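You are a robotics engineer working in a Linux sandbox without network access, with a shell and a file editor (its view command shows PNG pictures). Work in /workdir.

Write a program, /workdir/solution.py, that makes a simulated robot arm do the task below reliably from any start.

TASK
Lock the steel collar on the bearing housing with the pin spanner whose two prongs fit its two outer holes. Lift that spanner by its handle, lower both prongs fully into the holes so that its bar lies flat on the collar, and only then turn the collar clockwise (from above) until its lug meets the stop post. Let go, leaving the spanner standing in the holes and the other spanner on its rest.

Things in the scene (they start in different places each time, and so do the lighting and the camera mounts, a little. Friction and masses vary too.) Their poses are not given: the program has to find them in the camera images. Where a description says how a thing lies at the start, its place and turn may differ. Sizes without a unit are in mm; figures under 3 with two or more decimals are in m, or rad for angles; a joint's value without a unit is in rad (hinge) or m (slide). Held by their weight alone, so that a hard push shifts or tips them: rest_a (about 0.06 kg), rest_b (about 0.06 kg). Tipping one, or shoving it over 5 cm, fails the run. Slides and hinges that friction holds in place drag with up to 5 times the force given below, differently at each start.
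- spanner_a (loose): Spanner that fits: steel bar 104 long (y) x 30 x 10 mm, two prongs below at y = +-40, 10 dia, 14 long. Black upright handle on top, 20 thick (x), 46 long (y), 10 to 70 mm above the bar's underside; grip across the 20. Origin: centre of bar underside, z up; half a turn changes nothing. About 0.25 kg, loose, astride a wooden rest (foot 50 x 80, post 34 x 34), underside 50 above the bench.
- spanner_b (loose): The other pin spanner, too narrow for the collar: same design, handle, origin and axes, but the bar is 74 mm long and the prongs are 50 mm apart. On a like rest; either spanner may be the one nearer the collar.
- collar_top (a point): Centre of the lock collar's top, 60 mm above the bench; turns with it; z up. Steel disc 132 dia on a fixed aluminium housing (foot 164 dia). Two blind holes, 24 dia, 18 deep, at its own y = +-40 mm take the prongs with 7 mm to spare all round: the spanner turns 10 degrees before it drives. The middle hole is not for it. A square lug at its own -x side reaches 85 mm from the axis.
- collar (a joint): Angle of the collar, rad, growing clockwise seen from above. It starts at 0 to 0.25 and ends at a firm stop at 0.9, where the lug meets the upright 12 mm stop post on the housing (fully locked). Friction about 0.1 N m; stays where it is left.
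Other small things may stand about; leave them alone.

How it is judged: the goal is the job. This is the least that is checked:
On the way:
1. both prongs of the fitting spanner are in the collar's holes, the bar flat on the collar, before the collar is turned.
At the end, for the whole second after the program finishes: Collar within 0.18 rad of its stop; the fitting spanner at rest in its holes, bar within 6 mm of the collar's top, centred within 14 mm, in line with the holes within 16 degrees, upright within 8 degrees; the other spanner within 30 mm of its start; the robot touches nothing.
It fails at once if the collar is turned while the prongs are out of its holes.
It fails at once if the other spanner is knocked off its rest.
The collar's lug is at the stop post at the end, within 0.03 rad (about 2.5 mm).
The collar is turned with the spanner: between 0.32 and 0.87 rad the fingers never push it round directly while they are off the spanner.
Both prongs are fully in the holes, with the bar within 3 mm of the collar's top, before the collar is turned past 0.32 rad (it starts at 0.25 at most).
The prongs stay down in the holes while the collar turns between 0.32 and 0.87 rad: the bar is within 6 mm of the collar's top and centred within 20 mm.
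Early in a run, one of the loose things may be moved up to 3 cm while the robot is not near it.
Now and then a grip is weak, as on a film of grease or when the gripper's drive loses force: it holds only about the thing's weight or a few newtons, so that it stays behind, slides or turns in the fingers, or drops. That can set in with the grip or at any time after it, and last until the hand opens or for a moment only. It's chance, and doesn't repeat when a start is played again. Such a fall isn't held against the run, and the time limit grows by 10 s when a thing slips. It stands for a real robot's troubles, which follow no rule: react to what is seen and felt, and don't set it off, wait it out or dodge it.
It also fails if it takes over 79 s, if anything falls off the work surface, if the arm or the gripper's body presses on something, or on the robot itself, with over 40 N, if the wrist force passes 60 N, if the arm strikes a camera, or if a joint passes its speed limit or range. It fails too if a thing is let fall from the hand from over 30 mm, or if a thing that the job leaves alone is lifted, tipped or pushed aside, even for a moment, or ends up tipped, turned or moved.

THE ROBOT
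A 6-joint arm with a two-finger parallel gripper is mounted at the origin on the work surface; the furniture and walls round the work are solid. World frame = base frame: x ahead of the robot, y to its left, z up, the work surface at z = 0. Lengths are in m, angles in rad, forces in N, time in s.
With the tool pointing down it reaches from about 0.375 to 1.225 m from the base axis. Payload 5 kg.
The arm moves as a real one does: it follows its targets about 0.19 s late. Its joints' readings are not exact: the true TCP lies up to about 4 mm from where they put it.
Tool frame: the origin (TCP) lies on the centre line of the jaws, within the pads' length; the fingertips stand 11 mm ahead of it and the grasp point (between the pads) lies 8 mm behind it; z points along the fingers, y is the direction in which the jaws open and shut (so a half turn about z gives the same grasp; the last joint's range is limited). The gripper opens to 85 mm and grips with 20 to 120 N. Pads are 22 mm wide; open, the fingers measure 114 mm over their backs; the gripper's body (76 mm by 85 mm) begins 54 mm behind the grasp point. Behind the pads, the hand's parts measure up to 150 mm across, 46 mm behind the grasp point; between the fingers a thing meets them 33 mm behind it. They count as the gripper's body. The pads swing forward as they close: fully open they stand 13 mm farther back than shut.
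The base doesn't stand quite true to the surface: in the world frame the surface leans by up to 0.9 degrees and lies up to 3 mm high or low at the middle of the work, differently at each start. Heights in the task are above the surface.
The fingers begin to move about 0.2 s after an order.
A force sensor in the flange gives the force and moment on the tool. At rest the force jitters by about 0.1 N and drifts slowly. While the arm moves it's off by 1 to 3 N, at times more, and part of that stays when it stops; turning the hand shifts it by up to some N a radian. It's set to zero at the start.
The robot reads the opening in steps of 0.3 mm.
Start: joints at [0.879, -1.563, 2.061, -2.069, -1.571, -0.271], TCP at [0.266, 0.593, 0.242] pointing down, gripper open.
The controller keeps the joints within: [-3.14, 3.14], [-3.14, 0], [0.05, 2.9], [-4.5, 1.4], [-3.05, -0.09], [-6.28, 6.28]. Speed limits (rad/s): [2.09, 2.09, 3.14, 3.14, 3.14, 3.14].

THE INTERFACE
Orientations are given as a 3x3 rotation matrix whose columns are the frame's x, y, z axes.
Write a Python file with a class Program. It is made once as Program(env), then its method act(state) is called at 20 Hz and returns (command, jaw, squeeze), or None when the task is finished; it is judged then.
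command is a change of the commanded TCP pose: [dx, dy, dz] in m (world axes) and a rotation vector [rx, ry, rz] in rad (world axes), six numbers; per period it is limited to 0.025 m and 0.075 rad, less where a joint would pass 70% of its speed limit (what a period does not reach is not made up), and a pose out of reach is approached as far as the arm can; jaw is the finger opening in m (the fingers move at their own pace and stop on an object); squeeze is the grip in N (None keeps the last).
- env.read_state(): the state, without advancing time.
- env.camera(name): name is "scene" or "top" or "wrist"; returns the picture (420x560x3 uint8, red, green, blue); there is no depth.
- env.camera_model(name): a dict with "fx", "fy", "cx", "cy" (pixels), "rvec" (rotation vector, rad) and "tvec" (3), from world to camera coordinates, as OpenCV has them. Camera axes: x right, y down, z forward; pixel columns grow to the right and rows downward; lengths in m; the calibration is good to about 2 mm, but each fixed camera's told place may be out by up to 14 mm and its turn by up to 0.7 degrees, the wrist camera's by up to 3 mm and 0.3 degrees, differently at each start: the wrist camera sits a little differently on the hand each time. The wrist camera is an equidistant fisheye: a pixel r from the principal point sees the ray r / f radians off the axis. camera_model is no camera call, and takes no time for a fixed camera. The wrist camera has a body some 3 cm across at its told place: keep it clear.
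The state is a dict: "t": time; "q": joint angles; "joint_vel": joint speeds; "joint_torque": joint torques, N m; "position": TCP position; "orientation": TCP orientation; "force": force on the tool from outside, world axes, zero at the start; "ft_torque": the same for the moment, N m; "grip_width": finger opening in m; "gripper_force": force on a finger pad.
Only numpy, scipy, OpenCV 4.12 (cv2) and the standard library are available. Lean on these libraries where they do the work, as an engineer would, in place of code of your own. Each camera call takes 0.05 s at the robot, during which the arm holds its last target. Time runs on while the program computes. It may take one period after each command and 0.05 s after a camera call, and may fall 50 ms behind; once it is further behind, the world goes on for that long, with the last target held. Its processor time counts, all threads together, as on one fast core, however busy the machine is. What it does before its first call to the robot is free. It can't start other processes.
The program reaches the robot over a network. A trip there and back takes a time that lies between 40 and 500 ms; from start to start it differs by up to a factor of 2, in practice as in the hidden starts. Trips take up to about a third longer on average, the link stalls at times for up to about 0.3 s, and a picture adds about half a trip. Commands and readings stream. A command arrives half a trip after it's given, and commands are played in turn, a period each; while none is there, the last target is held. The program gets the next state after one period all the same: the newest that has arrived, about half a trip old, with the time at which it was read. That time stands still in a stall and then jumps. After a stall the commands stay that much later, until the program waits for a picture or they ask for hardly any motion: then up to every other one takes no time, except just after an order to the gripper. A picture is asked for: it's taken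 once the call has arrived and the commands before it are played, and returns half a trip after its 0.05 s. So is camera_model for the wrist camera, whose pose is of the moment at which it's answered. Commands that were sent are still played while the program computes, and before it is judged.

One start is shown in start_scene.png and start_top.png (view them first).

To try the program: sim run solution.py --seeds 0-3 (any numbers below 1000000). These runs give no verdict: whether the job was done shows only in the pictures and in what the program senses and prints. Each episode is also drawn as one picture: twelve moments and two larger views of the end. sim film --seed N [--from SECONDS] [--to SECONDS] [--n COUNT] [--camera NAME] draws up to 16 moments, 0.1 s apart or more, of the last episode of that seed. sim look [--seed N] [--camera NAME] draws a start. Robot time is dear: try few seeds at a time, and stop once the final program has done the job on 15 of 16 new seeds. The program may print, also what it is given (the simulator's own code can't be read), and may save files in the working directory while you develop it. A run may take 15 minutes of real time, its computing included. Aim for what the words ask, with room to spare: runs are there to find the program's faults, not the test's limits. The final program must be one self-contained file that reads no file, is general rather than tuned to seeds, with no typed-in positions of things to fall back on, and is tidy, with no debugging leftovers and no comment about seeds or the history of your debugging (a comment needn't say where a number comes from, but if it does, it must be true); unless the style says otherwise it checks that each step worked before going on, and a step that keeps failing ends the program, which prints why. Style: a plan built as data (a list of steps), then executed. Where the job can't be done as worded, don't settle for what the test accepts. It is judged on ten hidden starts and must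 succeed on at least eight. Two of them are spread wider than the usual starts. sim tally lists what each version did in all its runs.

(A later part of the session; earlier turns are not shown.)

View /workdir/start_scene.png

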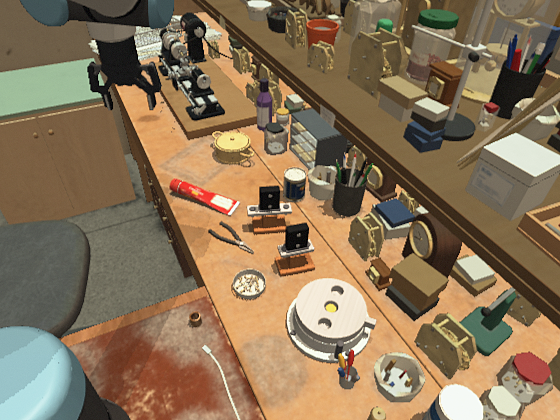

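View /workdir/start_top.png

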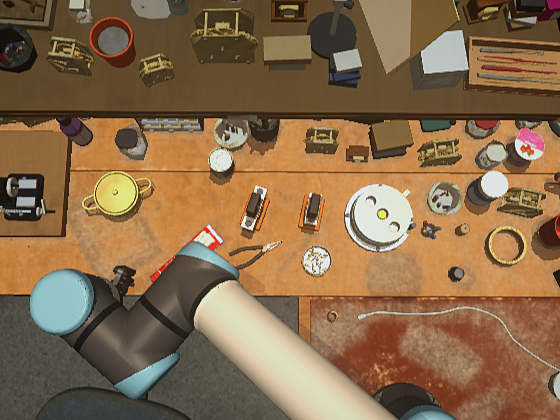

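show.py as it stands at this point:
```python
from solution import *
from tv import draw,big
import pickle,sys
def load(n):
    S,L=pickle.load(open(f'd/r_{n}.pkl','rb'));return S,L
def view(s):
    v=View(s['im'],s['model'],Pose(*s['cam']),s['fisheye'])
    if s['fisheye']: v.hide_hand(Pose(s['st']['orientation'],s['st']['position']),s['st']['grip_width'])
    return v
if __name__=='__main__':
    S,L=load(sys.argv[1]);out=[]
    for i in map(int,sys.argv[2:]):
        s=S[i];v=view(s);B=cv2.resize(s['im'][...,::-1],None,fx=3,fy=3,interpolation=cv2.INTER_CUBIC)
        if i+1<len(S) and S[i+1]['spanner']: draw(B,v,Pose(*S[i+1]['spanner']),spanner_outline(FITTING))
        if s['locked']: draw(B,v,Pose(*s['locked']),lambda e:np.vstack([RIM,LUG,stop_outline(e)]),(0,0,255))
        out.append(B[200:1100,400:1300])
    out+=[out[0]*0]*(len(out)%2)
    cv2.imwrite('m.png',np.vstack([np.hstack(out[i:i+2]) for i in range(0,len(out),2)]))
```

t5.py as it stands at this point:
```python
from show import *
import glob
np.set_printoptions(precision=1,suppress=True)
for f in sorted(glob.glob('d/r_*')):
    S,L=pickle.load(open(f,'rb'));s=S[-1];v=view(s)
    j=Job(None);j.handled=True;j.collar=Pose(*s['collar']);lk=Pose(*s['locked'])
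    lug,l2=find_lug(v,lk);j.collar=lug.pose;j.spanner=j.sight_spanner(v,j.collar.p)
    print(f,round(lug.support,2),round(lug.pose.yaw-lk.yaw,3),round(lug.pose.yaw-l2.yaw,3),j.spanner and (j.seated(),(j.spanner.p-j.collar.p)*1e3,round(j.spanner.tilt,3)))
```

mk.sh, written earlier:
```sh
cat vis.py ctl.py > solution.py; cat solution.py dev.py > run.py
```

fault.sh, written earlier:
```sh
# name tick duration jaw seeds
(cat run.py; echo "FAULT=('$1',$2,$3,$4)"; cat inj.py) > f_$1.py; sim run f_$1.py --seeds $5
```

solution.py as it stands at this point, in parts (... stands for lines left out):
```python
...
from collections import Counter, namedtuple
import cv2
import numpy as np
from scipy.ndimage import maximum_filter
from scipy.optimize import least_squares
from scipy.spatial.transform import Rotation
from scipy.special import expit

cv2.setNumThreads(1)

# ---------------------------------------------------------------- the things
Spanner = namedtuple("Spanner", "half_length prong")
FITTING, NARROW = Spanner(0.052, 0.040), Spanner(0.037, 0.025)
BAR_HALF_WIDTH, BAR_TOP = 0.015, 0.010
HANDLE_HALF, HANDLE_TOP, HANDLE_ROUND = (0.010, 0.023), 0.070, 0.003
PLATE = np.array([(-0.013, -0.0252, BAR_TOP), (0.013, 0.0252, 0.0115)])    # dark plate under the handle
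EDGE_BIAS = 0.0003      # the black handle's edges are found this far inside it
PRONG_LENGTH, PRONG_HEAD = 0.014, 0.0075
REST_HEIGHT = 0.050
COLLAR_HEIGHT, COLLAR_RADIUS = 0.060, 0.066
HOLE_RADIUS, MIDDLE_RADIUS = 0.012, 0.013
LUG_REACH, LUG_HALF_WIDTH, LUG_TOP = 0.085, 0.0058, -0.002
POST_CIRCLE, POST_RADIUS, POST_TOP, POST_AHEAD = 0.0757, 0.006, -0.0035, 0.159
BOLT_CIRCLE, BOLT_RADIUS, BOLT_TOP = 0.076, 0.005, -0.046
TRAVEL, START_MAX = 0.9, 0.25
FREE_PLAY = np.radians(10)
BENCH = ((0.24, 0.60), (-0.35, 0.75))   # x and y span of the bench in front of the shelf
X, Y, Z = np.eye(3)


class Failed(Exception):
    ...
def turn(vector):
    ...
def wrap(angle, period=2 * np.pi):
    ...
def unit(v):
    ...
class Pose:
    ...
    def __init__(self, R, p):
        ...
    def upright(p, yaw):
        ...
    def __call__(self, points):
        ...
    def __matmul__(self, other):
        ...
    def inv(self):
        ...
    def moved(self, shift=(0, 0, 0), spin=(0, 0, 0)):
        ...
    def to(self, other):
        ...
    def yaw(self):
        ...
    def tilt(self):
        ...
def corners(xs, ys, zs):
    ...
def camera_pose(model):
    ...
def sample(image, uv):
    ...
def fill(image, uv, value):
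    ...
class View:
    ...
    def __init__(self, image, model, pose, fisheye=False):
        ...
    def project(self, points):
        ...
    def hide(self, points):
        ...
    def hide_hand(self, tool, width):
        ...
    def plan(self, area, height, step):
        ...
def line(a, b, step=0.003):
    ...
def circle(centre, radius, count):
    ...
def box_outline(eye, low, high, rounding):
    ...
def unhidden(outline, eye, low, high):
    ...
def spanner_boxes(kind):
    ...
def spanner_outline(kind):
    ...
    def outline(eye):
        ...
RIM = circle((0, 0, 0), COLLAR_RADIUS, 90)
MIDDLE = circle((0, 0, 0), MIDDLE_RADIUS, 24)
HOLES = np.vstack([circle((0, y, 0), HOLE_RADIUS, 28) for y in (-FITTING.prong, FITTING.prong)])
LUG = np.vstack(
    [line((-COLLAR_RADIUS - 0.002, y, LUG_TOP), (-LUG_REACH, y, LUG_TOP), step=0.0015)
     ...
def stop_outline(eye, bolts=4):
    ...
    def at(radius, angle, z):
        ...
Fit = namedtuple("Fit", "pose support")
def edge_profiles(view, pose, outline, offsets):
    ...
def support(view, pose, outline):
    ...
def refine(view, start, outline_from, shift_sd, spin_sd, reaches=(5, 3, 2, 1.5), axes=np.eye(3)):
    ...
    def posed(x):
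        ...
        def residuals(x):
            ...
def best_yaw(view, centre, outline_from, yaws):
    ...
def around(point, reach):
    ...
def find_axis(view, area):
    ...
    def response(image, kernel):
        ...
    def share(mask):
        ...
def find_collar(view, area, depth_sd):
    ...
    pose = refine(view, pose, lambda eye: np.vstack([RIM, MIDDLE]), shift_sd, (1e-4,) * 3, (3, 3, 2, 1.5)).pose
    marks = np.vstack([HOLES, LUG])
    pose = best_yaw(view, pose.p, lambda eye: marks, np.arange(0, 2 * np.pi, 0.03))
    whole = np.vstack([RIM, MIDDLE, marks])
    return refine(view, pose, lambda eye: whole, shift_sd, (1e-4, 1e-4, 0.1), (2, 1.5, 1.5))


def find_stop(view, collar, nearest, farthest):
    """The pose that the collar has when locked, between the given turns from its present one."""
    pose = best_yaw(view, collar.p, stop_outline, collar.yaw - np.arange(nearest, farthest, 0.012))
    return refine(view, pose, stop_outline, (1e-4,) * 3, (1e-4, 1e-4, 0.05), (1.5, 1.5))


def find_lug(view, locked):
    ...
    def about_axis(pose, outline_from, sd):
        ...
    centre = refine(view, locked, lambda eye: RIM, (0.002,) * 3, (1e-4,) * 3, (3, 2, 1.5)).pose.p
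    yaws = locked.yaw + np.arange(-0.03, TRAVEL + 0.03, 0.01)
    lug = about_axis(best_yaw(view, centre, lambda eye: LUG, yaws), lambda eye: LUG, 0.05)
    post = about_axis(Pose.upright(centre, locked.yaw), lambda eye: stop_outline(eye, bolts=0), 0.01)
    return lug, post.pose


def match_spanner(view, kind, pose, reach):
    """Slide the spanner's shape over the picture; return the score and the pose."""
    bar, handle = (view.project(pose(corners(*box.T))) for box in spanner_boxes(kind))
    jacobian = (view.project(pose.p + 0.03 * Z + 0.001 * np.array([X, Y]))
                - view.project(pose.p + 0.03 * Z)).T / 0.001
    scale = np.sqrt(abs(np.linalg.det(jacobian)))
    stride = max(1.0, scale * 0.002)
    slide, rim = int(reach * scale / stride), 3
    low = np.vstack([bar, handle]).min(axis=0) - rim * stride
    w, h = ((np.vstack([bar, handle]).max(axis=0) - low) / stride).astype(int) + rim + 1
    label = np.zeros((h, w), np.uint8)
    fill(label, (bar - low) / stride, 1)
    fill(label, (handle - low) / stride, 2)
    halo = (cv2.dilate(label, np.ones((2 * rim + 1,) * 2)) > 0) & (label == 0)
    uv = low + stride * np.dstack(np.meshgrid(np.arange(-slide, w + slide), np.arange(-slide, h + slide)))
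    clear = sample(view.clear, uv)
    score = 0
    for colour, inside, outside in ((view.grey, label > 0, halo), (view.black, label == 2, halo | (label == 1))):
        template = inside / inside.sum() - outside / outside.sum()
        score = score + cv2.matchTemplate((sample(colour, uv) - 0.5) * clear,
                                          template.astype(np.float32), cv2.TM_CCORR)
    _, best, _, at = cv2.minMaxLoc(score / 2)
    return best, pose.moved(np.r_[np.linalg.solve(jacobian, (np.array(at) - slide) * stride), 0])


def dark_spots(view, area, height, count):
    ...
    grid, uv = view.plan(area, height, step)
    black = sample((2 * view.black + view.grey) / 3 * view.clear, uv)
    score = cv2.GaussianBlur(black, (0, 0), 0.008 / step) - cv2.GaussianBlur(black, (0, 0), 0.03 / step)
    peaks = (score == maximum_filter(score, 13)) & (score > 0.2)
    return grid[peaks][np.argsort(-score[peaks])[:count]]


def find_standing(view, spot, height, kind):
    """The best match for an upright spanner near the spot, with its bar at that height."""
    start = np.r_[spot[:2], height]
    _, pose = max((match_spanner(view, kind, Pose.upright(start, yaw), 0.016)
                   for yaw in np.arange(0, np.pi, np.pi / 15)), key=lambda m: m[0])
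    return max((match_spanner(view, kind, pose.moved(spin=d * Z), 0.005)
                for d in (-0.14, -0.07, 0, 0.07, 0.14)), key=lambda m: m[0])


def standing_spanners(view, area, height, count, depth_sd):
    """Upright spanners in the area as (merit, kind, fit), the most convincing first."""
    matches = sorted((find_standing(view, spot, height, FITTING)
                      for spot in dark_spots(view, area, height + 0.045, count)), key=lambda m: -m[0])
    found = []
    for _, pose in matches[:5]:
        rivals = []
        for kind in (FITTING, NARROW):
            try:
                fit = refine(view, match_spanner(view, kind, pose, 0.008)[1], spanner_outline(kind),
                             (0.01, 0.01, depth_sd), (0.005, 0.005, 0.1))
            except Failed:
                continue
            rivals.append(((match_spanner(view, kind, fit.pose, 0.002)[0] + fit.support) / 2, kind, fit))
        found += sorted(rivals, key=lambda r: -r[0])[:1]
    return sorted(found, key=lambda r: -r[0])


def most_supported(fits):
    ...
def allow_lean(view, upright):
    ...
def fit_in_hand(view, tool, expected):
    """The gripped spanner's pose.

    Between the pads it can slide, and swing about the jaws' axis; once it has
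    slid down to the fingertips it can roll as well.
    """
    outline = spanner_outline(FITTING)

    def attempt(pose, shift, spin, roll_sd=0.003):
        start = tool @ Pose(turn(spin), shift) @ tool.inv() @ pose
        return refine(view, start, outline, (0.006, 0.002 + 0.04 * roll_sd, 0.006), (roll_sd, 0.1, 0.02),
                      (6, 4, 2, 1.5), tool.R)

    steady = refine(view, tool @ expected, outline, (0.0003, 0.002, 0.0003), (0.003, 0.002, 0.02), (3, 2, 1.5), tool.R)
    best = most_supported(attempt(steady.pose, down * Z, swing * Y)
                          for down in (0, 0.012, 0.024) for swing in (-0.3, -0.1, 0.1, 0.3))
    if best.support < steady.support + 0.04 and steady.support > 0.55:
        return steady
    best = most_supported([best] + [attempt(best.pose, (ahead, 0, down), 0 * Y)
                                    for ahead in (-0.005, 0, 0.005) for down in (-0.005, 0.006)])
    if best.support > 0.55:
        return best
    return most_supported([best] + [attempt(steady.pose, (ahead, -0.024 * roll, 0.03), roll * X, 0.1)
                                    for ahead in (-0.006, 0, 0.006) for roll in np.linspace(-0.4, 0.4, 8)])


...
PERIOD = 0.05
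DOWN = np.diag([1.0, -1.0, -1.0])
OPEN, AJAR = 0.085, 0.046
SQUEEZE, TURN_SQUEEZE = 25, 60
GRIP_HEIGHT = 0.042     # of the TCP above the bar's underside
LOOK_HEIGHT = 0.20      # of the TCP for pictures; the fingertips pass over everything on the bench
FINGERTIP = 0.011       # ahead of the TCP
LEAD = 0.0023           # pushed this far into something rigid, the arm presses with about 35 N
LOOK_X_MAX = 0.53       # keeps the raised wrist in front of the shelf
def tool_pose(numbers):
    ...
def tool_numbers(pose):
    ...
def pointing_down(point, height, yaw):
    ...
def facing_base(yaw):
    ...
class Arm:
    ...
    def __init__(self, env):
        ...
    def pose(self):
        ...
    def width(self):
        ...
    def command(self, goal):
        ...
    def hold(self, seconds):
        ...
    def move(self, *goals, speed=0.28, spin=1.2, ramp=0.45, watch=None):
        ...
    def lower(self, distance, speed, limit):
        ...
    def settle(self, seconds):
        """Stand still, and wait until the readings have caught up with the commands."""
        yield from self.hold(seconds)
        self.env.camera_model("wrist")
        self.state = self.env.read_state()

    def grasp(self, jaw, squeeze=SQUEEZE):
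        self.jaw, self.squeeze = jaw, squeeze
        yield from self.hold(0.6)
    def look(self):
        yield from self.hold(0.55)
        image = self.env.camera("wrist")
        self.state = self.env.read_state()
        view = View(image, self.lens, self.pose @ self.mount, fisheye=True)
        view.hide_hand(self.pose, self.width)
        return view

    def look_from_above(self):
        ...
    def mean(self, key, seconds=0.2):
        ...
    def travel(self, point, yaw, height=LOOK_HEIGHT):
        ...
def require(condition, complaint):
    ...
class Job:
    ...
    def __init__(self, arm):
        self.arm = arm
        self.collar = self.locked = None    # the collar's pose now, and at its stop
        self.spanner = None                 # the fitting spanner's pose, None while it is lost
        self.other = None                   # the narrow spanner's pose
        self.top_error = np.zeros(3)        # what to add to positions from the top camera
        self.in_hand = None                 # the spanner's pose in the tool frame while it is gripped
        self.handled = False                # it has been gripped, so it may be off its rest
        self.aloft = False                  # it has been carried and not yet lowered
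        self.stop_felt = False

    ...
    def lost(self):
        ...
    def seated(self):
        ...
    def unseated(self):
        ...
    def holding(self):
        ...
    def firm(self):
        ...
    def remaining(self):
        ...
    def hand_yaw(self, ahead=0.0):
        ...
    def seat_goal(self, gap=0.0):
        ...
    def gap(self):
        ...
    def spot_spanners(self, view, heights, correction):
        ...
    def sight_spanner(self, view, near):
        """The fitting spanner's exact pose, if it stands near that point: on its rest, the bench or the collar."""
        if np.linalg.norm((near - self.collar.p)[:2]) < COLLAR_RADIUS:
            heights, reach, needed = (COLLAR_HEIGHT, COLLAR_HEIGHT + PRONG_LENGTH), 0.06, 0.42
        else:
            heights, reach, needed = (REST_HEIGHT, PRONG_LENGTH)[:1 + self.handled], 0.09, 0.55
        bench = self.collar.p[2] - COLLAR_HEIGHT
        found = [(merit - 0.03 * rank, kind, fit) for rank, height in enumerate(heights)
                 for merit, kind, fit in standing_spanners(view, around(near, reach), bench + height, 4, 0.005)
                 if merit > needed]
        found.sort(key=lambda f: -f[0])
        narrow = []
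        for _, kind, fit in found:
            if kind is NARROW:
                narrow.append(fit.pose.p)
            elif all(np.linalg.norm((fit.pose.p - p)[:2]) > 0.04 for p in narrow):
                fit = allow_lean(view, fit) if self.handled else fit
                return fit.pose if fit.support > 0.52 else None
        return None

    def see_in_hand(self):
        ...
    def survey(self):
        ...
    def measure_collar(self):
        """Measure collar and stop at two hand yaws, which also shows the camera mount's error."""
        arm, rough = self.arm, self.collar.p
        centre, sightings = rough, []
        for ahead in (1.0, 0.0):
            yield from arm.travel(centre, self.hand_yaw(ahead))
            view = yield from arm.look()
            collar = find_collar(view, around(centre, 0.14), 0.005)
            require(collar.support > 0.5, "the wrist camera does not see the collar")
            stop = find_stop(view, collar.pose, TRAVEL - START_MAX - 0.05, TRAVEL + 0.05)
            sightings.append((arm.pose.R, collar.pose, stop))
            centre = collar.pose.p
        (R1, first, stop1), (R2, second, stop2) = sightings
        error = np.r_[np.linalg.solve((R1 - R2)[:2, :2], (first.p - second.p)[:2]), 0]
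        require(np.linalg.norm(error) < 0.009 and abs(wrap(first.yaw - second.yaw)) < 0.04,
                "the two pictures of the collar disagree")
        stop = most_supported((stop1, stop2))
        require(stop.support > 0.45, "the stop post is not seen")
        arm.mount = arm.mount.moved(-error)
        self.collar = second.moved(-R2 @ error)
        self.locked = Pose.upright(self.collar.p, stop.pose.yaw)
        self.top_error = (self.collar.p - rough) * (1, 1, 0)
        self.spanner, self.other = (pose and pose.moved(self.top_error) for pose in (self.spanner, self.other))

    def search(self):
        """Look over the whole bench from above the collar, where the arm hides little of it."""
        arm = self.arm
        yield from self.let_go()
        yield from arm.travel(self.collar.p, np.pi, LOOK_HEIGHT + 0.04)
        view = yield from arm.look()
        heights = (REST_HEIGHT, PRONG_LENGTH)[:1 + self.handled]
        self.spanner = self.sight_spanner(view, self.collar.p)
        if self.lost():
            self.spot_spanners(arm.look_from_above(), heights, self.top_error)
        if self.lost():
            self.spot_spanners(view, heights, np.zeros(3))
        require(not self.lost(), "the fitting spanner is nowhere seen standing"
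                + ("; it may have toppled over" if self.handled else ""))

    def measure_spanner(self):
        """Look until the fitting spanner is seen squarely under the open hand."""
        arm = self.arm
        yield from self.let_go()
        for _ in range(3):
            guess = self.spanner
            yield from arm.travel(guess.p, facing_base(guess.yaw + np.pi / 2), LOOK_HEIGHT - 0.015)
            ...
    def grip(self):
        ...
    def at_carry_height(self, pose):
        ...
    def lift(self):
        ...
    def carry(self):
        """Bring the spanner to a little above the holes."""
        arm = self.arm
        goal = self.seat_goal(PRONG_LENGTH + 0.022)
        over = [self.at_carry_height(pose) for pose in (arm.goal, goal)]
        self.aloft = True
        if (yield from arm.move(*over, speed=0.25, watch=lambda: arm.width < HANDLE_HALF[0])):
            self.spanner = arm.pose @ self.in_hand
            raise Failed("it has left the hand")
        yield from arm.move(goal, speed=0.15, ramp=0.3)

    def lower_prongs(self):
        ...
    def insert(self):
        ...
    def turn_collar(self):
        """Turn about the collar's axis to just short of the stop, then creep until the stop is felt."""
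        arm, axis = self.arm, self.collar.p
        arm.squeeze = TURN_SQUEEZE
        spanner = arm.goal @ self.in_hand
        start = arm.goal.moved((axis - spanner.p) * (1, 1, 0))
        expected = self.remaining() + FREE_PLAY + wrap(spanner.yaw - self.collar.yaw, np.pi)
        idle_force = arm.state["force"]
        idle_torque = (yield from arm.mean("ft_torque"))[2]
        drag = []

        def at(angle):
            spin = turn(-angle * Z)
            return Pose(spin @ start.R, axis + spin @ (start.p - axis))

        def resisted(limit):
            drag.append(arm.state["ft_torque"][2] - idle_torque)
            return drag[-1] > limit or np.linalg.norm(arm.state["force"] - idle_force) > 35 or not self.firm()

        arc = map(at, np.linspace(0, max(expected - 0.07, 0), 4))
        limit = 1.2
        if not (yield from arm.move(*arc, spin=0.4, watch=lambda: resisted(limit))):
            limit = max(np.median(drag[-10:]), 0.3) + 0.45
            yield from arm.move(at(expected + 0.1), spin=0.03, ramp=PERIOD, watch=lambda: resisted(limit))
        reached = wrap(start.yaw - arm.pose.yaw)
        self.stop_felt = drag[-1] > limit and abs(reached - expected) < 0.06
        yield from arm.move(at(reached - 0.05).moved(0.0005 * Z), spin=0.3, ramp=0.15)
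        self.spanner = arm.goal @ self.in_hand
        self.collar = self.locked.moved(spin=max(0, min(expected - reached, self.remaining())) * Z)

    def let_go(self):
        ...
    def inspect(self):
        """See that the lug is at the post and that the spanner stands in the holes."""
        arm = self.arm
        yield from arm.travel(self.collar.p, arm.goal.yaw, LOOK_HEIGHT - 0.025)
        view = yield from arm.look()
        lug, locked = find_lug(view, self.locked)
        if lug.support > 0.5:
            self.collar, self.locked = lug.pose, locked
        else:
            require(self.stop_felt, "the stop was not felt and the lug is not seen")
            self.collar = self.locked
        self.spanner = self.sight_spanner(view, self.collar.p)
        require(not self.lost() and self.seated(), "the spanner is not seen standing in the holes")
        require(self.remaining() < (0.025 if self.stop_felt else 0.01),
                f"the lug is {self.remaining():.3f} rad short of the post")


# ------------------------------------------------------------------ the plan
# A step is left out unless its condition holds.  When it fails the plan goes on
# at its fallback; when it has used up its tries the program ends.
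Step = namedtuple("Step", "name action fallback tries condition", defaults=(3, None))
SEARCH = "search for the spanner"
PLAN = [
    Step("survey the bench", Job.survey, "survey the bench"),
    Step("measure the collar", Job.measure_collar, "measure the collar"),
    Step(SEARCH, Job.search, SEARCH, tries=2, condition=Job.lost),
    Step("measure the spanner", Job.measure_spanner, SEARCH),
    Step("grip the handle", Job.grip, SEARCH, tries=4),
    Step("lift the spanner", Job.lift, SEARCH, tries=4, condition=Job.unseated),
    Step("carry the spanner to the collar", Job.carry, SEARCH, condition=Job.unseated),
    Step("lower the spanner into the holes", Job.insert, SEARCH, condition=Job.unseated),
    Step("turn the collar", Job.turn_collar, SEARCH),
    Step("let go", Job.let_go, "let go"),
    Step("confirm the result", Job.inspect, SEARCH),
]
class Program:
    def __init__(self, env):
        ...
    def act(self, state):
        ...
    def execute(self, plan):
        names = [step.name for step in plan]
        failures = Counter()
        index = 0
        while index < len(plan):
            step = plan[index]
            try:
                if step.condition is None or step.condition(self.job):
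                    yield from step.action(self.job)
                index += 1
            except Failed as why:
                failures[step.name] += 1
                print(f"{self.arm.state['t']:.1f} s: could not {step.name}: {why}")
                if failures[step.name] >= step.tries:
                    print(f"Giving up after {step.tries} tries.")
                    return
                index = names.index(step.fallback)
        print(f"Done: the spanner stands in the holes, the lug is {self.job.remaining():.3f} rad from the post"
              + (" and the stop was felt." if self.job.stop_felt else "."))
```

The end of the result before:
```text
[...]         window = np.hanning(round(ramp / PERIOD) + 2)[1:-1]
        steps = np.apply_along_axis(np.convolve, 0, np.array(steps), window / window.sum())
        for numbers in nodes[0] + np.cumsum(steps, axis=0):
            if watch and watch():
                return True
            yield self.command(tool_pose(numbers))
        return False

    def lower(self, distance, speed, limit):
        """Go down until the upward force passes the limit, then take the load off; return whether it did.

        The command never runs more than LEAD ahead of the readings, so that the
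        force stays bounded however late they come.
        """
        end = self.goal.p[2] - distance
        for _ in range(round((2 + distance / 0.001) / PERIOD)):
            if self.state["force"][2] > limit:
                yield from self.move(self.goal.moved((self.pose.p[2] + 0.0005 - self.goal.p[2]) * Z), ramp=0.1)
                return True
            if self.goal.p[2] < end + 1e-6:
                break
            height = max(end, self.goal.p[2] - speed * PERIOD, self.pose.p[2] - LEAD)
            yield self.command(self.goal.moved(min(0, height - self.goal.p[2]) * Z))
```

```bash
cd /workdir; python3 - <<'E'
s=open('ctl.py').read()
def rep(a,b):
    global s
    assert a in s,a
    s=s.replace(a,b)
rep('''        self.state = self.env.read_state()
        view = View''','''        self.state = self.env.read_state()
        shift, spin = map(np.linalg.norm, self.goal.to(self.pose))
        if self.jaw == OPEN and (shift > 0.002 or spin > 0.01):
            self.goal = self.pose       # the controller has cut a motion short
        view = View''')
rep("abs(wrap(first.yaw - second.yaw)) < 0.04","abs(wrap(first.yaw - second.yaw, np.pi)) < 0.04")
rep("        stop = most_supported((stop1, stop2))\n","""        # In the first picture a finger may hide the lug, which leaves the yaw open by half a turn.
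        stop = most_supported((stop1, stop2)) if abs(wrap(first.yaw - second.yaw)) < 0.04 else stop2
""")
rep("raise Failed(\"it has left the hand\")","raise Failed(\"the spanner has left the hand\")")
open('ctl.py','w').write(s)
s=open('vis.py').read()
rep('''Spanner = namedtuple(''','''# Sizes that the task does not give were measured in the wrist camera's pictures.
Spanner = namedtuple(''')
rep("0.006, -0.0035, 0.159\n","0.006, -0.0035, 0.159     # the last is an angle from the lug\n")
rep('''def find_standing(view, spot, height, kind):''','''def find_standing(view, spot, height, kind=FITTING):''')
rep("find_standing(view, spot, height, FITTING)","find_standing(view, spot, height)")
open('vis.py','w').write(s)
E
sh mk.sh; awk 'length>120' solution.py; sim run solution.py --seeds 200-203; sim run solution.py --seeds 204-207
```

```text
seed 200: ran (42.2 s, 1.77 s of it while the program computed)
  peaks (forces smoothed over 0.04 s; joint_speed as a share of its limit): {'wrist_N': 16.79, 'joint_speed': 0.52}
  printed:
    Done: the spanner stands in the holes, the lug is -0.009 rad from the post and the stop was felt.
seed 201: ran (49.18 s, 1.65 s of it while the program computed)
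  peaks (forces smoothed over 0.04 s; joint_speed as a share of its limit): {'wrist_N': 22.71, 'joint_speed': 0.53}
  printed:
    Done: the spanner stands in the holes, the lug is -0.008 rad from the post and the stop was felt.
seed 202: ran (43.98 s, 1.86 s of it while the program computed)
  peaks (forces smoothed over 0.04 s; joint_speed as a share of its limit): {'wrist_N': 17.17, 'joint_speed': 0.38}
  printed:
    Done: the spanner stands in the holes, the lug is -0.005 rad from the post and the stop was felt.
seed 203: ran (42.59 s, 1.66 s of it while the program computed)
  peaks (forces smoothed over 0.04 s; joint_speed as a share of its limit): {'wrist_N': 13.49, 'joint_speed': 0.41}
  printed:
    Done: the spanner stands in the holes, the lug is -0.007 rad from the post and the stop was felt.
seed 200 drawn, picture: /workdir/pics/film_34_200.png
seed 201 drawn, picture: /workdir/pics/film_34_201.png
seed 202 drawn, picture: /workdir/pics/film_34_202.png
seed 203 drawn, picture: /workdir/pics/film_34_203.png
4 run
seed 204: stopped at 79.00 s: out of time (79.0 s, 3.66 s of it while the program computed)
  peaks (forces smoothed over 0.04 s; joint_speed as a share of its limit): {'wrist_N': 32.77, 'joint_speed': 0.38}
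  printed:
    42.6 s: could not confirm the result: the spanner is not seen standing in the holes
    64.1 s: could not lower the spanner into the holes: the prongs are not down in the holes
seed 205: ran (41.63 s, 1.71 s of it while the program computed)
  peaks (forces smoothed over 0.04 s; joint_speed as a share of its limit): {'wrist_N': 12.19, 'joint_speed': 0.53}
  printed:
    Done: the spanner stands in the holes, the lug is -0.010 rad from the post and the stop was felt.
seed 206: ran (46.41 s, 1.88 s of it while the program computed)
  peaks (forces smoothed over 0.04 s; joint_speed as a share of its limit): {'wrist_N': 18.78, 'joint_speed': 0.38}
  printed:
    Done: the spanner stands in the holes, the lug is -0.005 rad from the post and the stop was felt.
seed 207: ran (47.57 s, 1.83 s of it while the program computed)
  peaks (forces smoothed over 0.04 s; joint_speed as a share of its limit): {'wrist_N': 17.18, 'joint_speed': 0.48}
  printed:
    Done: the spanner stands in the holes, the lug is -0.001 rad from the post and the stop was felt.
seed 204 drawn, picture: /workdir/pics/film_38_204.png
seed 205 drawn, picture: /workdir/pics/film_38_205.png
seed 206 drawn, picture: /workdir/pics/film_38_206.png
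seed 207 drawn, picture: /workdir/pics/film_38_207.png
4 run
```

```bash
cd /workdir; (cat run.py; echo "VERB=1; PLAN[-1]=PLAN[-1]._replace(tries=1)") > r2.py; sim run r2.py --seeds 204
```

View /workdir/pics/film_38_204.png

```text
seed 204: ran (44.68 s, 1.99 s of it while the program computed)
  peaks (forces smoothed over 0.04 s; joint_speed as a share of its limit): {'wrist_N': 15.25, 'joint_speed': 0.38}
  printed:
          ss [(0.87, 'a', 0.89), (0.86, 'b', 0.88), (0.55, 'b', 0.66), (0.5, 'b', 0.63), (0.42, 'a', 0.52)]
      0.2 survey the bench 
      0.2 measure the collar [0.4246 0.0225 0.0619] yaw 1.72 rem 0.756
          ss [(0.84, 'a', 0.85), (0.84, 'a', 0.85), (0.73, 'b', 0.83)]
      7.5 measure the spanner seat [257.7752 -72.1896 -11.6711] yaw -0.359 tilt 0.002 world [0.458  0.2881 0.0502]
      10.1 grip the handle 
          inhand 0.83 [0.0004 0.0002 0.0001] [ 0.0007 -0.0004 -0.0026]
      13.2 lift the spanner 
      16.2 carry the spanner to the collar 
          inhand 0.74 [ 0.0001 -0.0001 -0.    ] [ 0.0005 -0.0001  0.0047]
          inhand 0.72 [ 0.0001 -0.     -0.    ] [ 0.0004 -0.     -0.0011]
      18.5 lower the spanner into the holes seat [ 0.1125  0.2927 -2.0751] yaw 0.001 tilt 0.000 world [0.4242 0.0226 0.0598]
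      32.1 turn the collar felt True maxT 1.26
      39.2 let go 
          ss [(0.62, 'a', 0.78), (0.25, 'a', 0.28)]
          ss [(0.58, 'b', 0.68), (0.26, 'b', 0.33)]
      41.0 confirm the result seat [-0.7    -0.0105 -1.4436] yaw -0.772 tilt 0.000 world [0.4243 0.0222 0.0601]
    42.9 s: could not confirm the result: the spanner is not seen standing in the holes
    Giving up after 1 tries.
    log /workdir/d/r_74567.pkl
seed 204 drawn, picture: /workdir/pics/film_39_204.png
1 run
```

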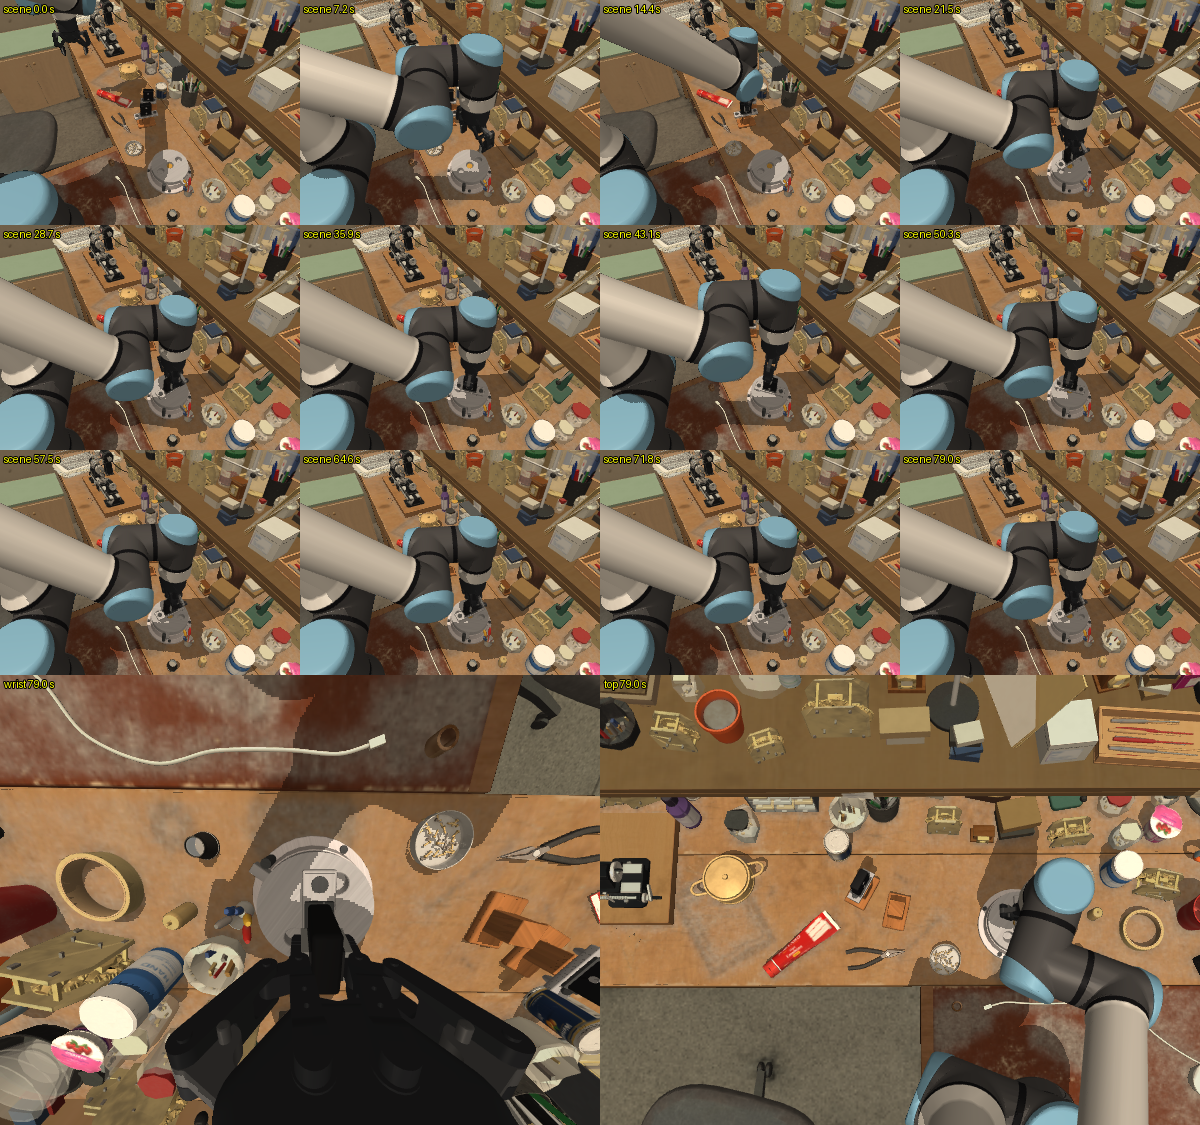

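```bash
cd /workdir; python3 show.py 74567 7 2; python3 -c "
from show import *
S,L=load(74567);s=S[7];v=view(s);lk=Pose(*s['locked'])
print([(round(float(a),2),round(support(v,lk.moved(spin=a*Z),LUG),2)) for a in np.arange(-.03,.9,.02)])"
```

View /workdir/m.png

```text
[(-0.03, 0.62), (-0.01, 0.73), (0.01, 0.66), (0.03, 0.3), (0.05, 0.23), (0.07, 0.22), (0.09, 0.22), (0.11, 0.22), (0.13, 0.38), (0.15, 0.4), (0.17, 0.27), (0.19, 0.19), (0.21, 0.19), (0.23, 0.2), (0.25, 0.21), (0.27, 0.23), (0.29, 0.24), (0.31, 0.25), (0.33, 0.24), (0.35, 0.25), (0.37, 0.29), (0.39, 0.33), (0.41, 0.36), (0.43, 0.38), (0.45, 0.38), (0.47, 0.29), (0.49, 0.24), (0.51, 0.28), (0.53, 0.31), (0.55, 0.25), (0.57, 0.34), (0.59, 0.64), (0.61, 0.75), (0.63, 0.68), (0.65, 0.51), (0.67, 0.46), (0.69, 0.45), (0.71, 0.45), (0.73, 0.46), (0.75, 0.64), (0.77, 0.71), (0.79, 0.64), (0.81, 0.56), (0.83, 0.57), (0.85, 0.55), (0.87, 0.46), (0.89, 0.54)]
```

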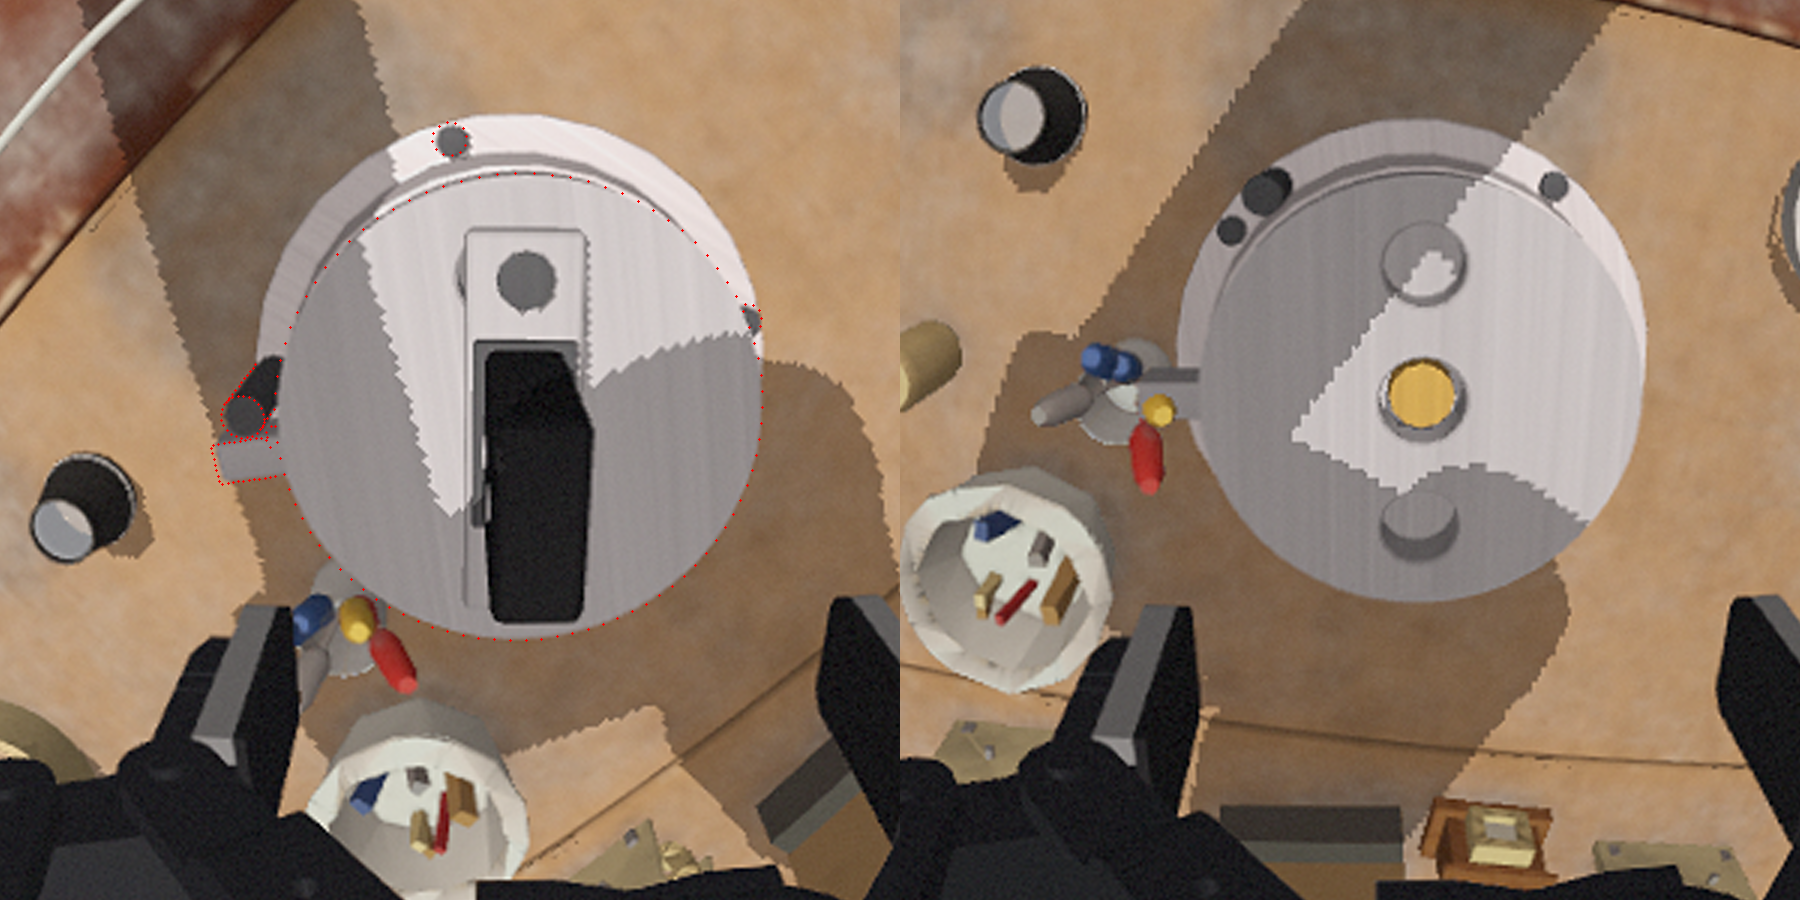

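```bash
cd /workdir; python3 - <<'E'
s=open('vis.py').read()
def rep(a,b):
    global s
    assert a in s,a
    s=s.replace(a,b)
a=s.index('def find_stop');b=s.index('def match_spanner')
s=s[:a]+'''def about_axis(view, centre, outline_from, yaws, yaw_sd):
    """The best fit of an outline that can only turn about the collar's axis."""
    pose = best_yaw(view, centre, outline_from, yaws)
    return refine(view, pose, outline_from, (1e-4,) * 3, (1e-4, 1e-4, yaw_sd), (1.5, 1.5))


def find_stop(view, collar):
    """The fit of the pose that the collar will have when locked.

    The holes leave the collar's yaw open by half a turn; lug and post together decide it.
    """
    turns = np.arange(TRAVEL - START_MAX - 0.05, TRAVEL + 0.05, 0.012)
    sides = [collar, collar.moved(spin=np.pi * Z)]
    fits = [about_axis(view, collar.p, stop_outline, side.yaw - turns, 0.05) for side in sides]
    merits = [fit.support + support(view, side, LUG) for side, fit in zip(sides, fits)]
    return fits[int(np.argmax(merits))]


def find_lug(view, locked, estimate):
    """The collar's fit from its rim and lug alone, and the locked pose from the post in the same picture.

    The lug is sought only near the estimate of its turn from the post, because clutter can look like it.
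    """
    centre = refine(view, locked, lambda eye: RIM, (0.002,) * 3, (1e-4,) * 3, (3, 2, 1.5)).pose.p
    turns = np.arange(max(estimate - 0.12, -0.03), estimate + 0.04, 0.01)
    lug = about_axis(view, centre, lambda eye: LUG, locked.yaw + turns, 0.05)
    post = about_axis(view, centre, lambda eye: stop_outline(eye, bolts=0), [locked.yaw], 0.01)
    return lug, post.pose


'''+s[b:]
rep("def find_standing(view, spot, height, kind=FITTING):","def find_standing(view, spot, height):")
rep("match_spanner(view, kind, Pose.upright(start, yaw), 0.016)","match_spanner(view, FITTING, Pose.upright(start, yaw), 0.016)")
rep("match_spanner(view, kind, pose.moved(spin=d * Z), 0.005)","match_spanner(view, FITTING, pose.moved(spin=d * Z), 0.005)")
open('vis.py','w').write(s)
s=open('ctl.py').read()
rep('''            stop = find_stop(view, collar.pose, TRAVEL - START_MAX - 0.05, TRAVEL + 0.05)
            sightings.append((arm.pose.R, collar.pose, stop))
''','''            sightings.append((arm.pose.R, collar.pose, find_stop(view, collar.pose)))
''')
rep('''        # In the first picture a finger may hide the lug, which leaves the yaw open by half a turn.
        stop = most_supported((stop1, stop2)) if abs(wrap(first.yaw - second.yaw)) < 0.04 else stop2
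''','''        stop = most_supported((stop1, stop2))
''')
rep('''        self.collar = second.moved(-R2 @ error)
        self.locked = Pose.upright(self.collar.p, stop.pose.yaw)
''','''        self.locked = Pose.upright(second.p - R2 @ error, stop.pose.yaw)
        self.collar = self.locked.moved(spin=wrap(second.yaw - stop.pose.yaw, np.pi) * Z)
''')
rep('''        self.stop_felt = False
''','''        self.before_turn = None             # the collar's angle from the stop before the last turn
        self.stops_felt = 0                 # how many turns in a row ended on the stop
''')
rep('''        arm.squeeze = TURN_SQUEEZE
''','''        arm.squeeze, self.before_turn = TURN_SQUEEZE, self.remaining()
''')
rep('''        self.stop_felt = drag[-1] > limit and abs(reached - expected) < 0.06
''','''        felt = drag[-1] > limit and abs(reached - expected) < 0.06
        self.stops_felt = self.stops_felt + 1 if felt else 0
''')
a=s.index('        lug, locked = find_lug');b=s.index('\n\n# ------------------------------------------------------------------ the plan')
s=s[:a]+'''        self.spanner = self.sight_spanner(view, self.collar.p)
        require(not self.lost(), "the spanner is not seen on the collar")
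        driven_to = wrap(self.spanner.yaw - self.locked.yaw, np.pi) + FREE_PLAY
        estimate = max(0, min(driven_to, self.before_turn))
        lug, locked = find_lug(view, self.locked, estimate)
        if lug.support > 0.5:
            self.collar, self.locked = lug.pose, locked
        else:
            self.collar = self.locked.moved(spin=(0 if self.stops_felt else estimate) * Z)
            require(self.stops_felt, "the stop was not felt and the lug is not seen")
        require(self.seated(), "the spanner does not stand in the holes")
        # A stop that was felt twice outweighs the picture.
        require(self.stops_felt > 1 or self.remaining() < (0.025 if self.stops_felt else 0.01),
                f"the lug is {self.remaining():.3f} rad short of the post")
'''+s[b:]
rep("self.job.stop_felt","self.job.stops_felt")
open('ctl.py','w').write(s)
E
sed -i 's/stop_felt/stops_felt/' dev.py; sh mk.sh; awk 'length>120' solution.py; cat > t5.py <<'E'
from show import *
import glob,time
np.set_printoptions(precision=1,suppress=True)
for f in sorted(glob.glob('d/r_*')):
    S,L=pickle.load(open(f,'rb'));s=S[-1];v=view(s);lk=Pose(*S[3]['locked'])
    r=[]
    for i in (1,2):
        w=view(S[i]);c=find_collar(w,around(lk.p,.14),.005);t=time.time();st=find_stop(w,c.pose);r+=[round(wrap(st.pose.yaw-lk.yaw),3),round(st.support,2),round(c.support,2)]
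    j=Job(None);j.handled=True;j.collar=lk;j.spanner=j.sight_spanner(v,j.collar.p)
    if j.spanner:
        e=max(0,wrap(j.spanner.yaw-lk.yaw,np.pi)+FREE_PLAY);lug,l2=find_lug(v,lk,e);j.collar=lug.pose
        r+=['|',round(e,3),round(lug.support,2),round(lug.pose.yaw-l2.yaw,3),j.seated(),(j.spanner.p-j.collar.p)*1e3]
    print(f,*r)
E
python3 t5.py; sim run solution.py --seeds 204; sh fault.sh turn 30 400 0.030 204
```

```text
d/r_1319.pkl 0.004 0.76 0.7 -0.005 0.71 0.68 | 0.03 0.8 0.001 True [-0.6 -0.3  1.4]
d/r_25703.pkl 0.005 0.75 0.66 0.0 0.77 0.73 | 0.034 0.71 -0.005 True [-0.3  0.1 -0.4]
d/r_3883.pkl 0.001 0.8 0.7 -0.011 0.75 0.71 | 0.019 0.78 -0.001 True [ 0.  -0.1  1.7]
d/r_41801.pkl -0.0 0.76 0.73 -0.002 0.73 0.69 | 0.027 0.7 -0.002 True [-0.3  0.4  1.4]
d/r_4456.pkl -0.0 0.8 0.77 -0.004 0.74 0.74 | 0.047 0.81 -0.009 True [-0.1  0.  -1.5]
d/r_62203.pkl -0.0 0.83 0.74 -0.005 0.77 0.74 | 0.019 0.81 -0.009 True [-0.4 -0.2 -1.5]
d/r_63070.pkl 0.0 0.82 0.74 -0.001 0.78 0.74 | 0.049 0.8 -0.003 True [ 0.2 -0.6  0.5]
d/r_68123.pkl 0.003 0.83 0.67 -0.008 0.79 0.69 | 0.035 0.77 -0.009 True [ 1.2 -0.6 -2.3]
d/r_74567.pkl -0.0 0.8 0.69 -0.01 0.77 0.66 | 0.023 0.74 -0.007 True [ 0.  -0.7 -1.5]
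d/r_83679.pkl 0.0 0.82 0.72 -0.005 0.78 0.71
d/r_84673.pkl 0.0 0.78 0.76 -0.005 0.7 0.75
d/r_85539.pkl 0.011 0.82 0.71 -0.001 0.82 0.72 | 0.067 0.76 -0.004 True [-0.7 -2.1  0.5]
d/r_86795.pkl 0.0 0.79 0.54 0.003 0.78 0.55 | 0 0.75 -0.004 True [ 0.9 -0.5 -1.8]
d/r_95173.pkl 0.002 0.8 0.76 -0.014 0.75 0.74
d/r_95203.pkl 0.016 0.74 0.65 -0.0 0.76 0.66 | 0.034 0.65 0.004 True [-0.3  0.2 -1.8]
d/r_97957.pkl -0.003 0.76 0.71 -0.0 0.78 0.68 | 0.044 0.74 -0.006 True [-0.3 -0.1  1.2]
seed 204: ran (44.74 s, 1.87 s of it while the program computed)
  peaks (forces smoothed over 0.04 s; joint_speed as a share of its limit): {'wrist_N': 15.4, 'joint_speed': 0.38}
  printed:
    Done: the spanner stands in the holes, the lug is -0.006 rad from the post and the stop was felt.
seed 204 drawn, picture: /workdir/pics/film_40_204.png
1 run
seed 204: ran (62.21 s, 2.49 s of it while the program computed)
  peaks (forces smoothed over 0.04 s; joint_speed as a share of its limit): {'wrist_N': 15.86, 'joint_speed': 0.38}
  printed:
      0.2 survey the bench 
      0.2 measure the collar [0.4246 0.0225 0.0619] yaw 1.72 rem 0.757
      7.5 measure the spanner seat [257.7465 -72.3495 -11.636 ] yaw -0.360 tilt 0.001 world [0.458  0.2881 0.0503]
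      10.0 grip the handle 
          inhand 0.83 [0.0004 0.0002 0.0001] [ 0.0007 -0.0004 -0.0024]
      13.1 lift the spanner 
      16.1 carry the spanner to the collar 
          inhand 0.74 [ 0. -0. -0.] [ 0.0005 -0.0001  0.005 ]
          inhand 0.72 [ 0.0001 -0.     -0.    ] [ 0.0005 -0.     -0.0004]
      18.5 lower the spanner into the holes seat [ 0.1087  0.2795 -2.0501] yaw 0.000 tilt 0.000 world [0.4243 0.0226 0.0599]
    INJECT 33.7417
      32.1 turn the collar felt 0 maxT 0.26
      35.2 let go 
      37.1 confirm the result seat [-0.0937 -0.2351 -1.7375] yaw -0.186 tilt 0.000 world [0.4244 0.0227 0.0602]
    38.9 s: could not confirm the result: the lug is 0.552 rad short of the post
      38.9 measure the spanner seat [-0.2032 -0.2378 -1.7385] yaw -0.187 tilt 0.000 world [0.4244 0.0226 0.0602]
      40.7 grip the handle 
    43.8 s: could not grip the handle: the grip is weak
      43.8 measure the spanner seat [-0.4439 -0.2784 -1.6862] yaw -0.186 tilt 0.000 world [0.4244 0.0223 0.0602]
      47.4 grip the handle 
      50.6 turn the collar felt 1 maxT 1.40
      56.7 let go 
      58.6 confirm the result seat [-0.473  -0.0627 -1.4673] yaw -0.159 tilt 0.001 world [0.424  0.0226 0.0603]
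    Done: the spanner stands in the holes, the lug is -0.007 rad from the post and the stop was felt.
    log /workdir/d/r_74567.pkl
seed 204 drawn, picture: /workdir/pics/film_41_204.png
1 run
```

```bash
cd /workdir; python3 - <<'E'
s=open('vis.py').read()
def rep(a,b):
    global s
    assert a in s,a
    s=s.replace(a,b)
a=s.index("    if best.support < steady.support + 0.04 and")
s=s[:a]+'''    if best.support > steady.support + 0.04 or steady.support < 0.55:
        best = most_supported([best] + [attempt(best.pose, (ahead, 0, down), np.zeros(3))
                                        for ahead in (-0.005, 0, 0.005) for down in (-0.005, 0.006)])
    if best.support < 0.55:
        best = most_supported([best] + [attempt(steady.pose, (ahead, -0.024 * roll, 0.03), roll * X, 0.1)
                                        for ahead in (-0.006, 0, 0.006) for roll in np.linspace(-0.4, 0.4, 8)])
    return best if best.support > steady.support + 0.04 else steady
'''
open('vis.py','w').write(s)
s=open('ctl.py').read()
rep('collar.support > 0.5, "the wrist','collar.support > 0.42, "the wrist')
rep("fit.support > 0.52","fit.support > 0.5")
open('ctl.py','w').write(s)
E
sh mk.sh; sim run solution.py --seeds 300-303 | grep -v drawn; sim run solution.py --seeds 304-307 | grep -v drawn
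```

```text
seed 300: ran (43.31 s, 1.82 s of it while the program computed)
  peaks (forces smoothed over 0.04 s; joint_speed as a share of its limit): {'wrist_N': 13.48, 'joint_speed': 0.38}
  printed:
    Done: the spanner stands in the holes, the lug is -0.005 rad from the post and the stop was felt.
seed 301: ran (26.1 s, 2.12 s of it while the program computed)
  peaks (forces smoothed over 0.04 s; joint_speed as a share of its limit): {'wrist_N': 1.25, 'joint_speed': 0.46}
  printed:
    10.8 s: could not measure the spanner: it does not stand where it was expected
    17.6 s: could not measure the spanner: it does not stand where it was expected
    24.4 s: could not measure the spanner: it does not stand where it was expected
    Giving up after 3 tries.
seed 302: ran (47.62 s, 1.81 s of it while the program computed)
  peaks (forces smoothed over 0.04 s; joint_speed as a share of its limit): {'wrist_N': 20.2, 'joint_speed': 0.4}
  printed:
    Done: the spanner stands in the holes, the lug is -0.011 rad from the post and the stop was felt.
seed 303: ran (44.87 s, 1.82 s of it while the program computed)
  peaks (forces smoothed over 0.04 s; joint_speed as a share of its limit): {'wrist_N': 15.85, 'joint_speed': 0.37}
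  printed:
    Done: the spanner stands in the holes, the lug is -0.002 rad from the post and the stop was felt.
4 run
seed 304: ran (43.68 s, 1.79 s of it while the program computed)
  peaks (forces smoothed over 0.04 s; joint_speed as a share of its limit): {'wrist_N': 16.52, 'joint_speed': 0.53}
  printed:
    Done: the spanner stands in the holes, the lug is -0.004 rad from the post and the stop was felt.
seed 305: ran (60.68 s, 4.97 s of it while the program computed)
  peaks (forces smoothed over 0.04 s; joint_speed as a share of its limit): {'wrist_N': 15.21, 'joint_speed': 0.4}
  printed:
    42.4 s: could not confirm the result: the spanner is not seen on the collar
    44.5 s: could not search for the spanner: the fitting spanner is nowhere seen standing; it may have toppled over
    50.7 s: could not measure the spanner: it does not stand where it was expected
    54.8 s: could not measure the spanner: it does not stand where it was expected
    59.1 s: could not measure the spanner: it does not stand where it was expected
    Giving up after 3 tries.
seed 306: ran (47.81 s, 1.86 s of it while the program computed)
  peaks (forces smoothed over 0.04 s; joint_speed as a share of its limit): {'wrist_N': 13.25, 'joint_speed': 0.5}
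  printed:
    Done: the spanner stands in the holes, the lug is -0.008 rad from the post and the stop was felt.
seed 307: ran (47.43 s, 1.68 s of it while the program computed)
  peaks (forces smoothed over 0.04 s; joint_speed as a share of its limit): {'wrist_N': 17.37, 'joint_speed': 0.47}
  printed:
    Done: the spanner stands in the holes, the lug is -0.009 rad from the post and the stop was felt.
4 run
```

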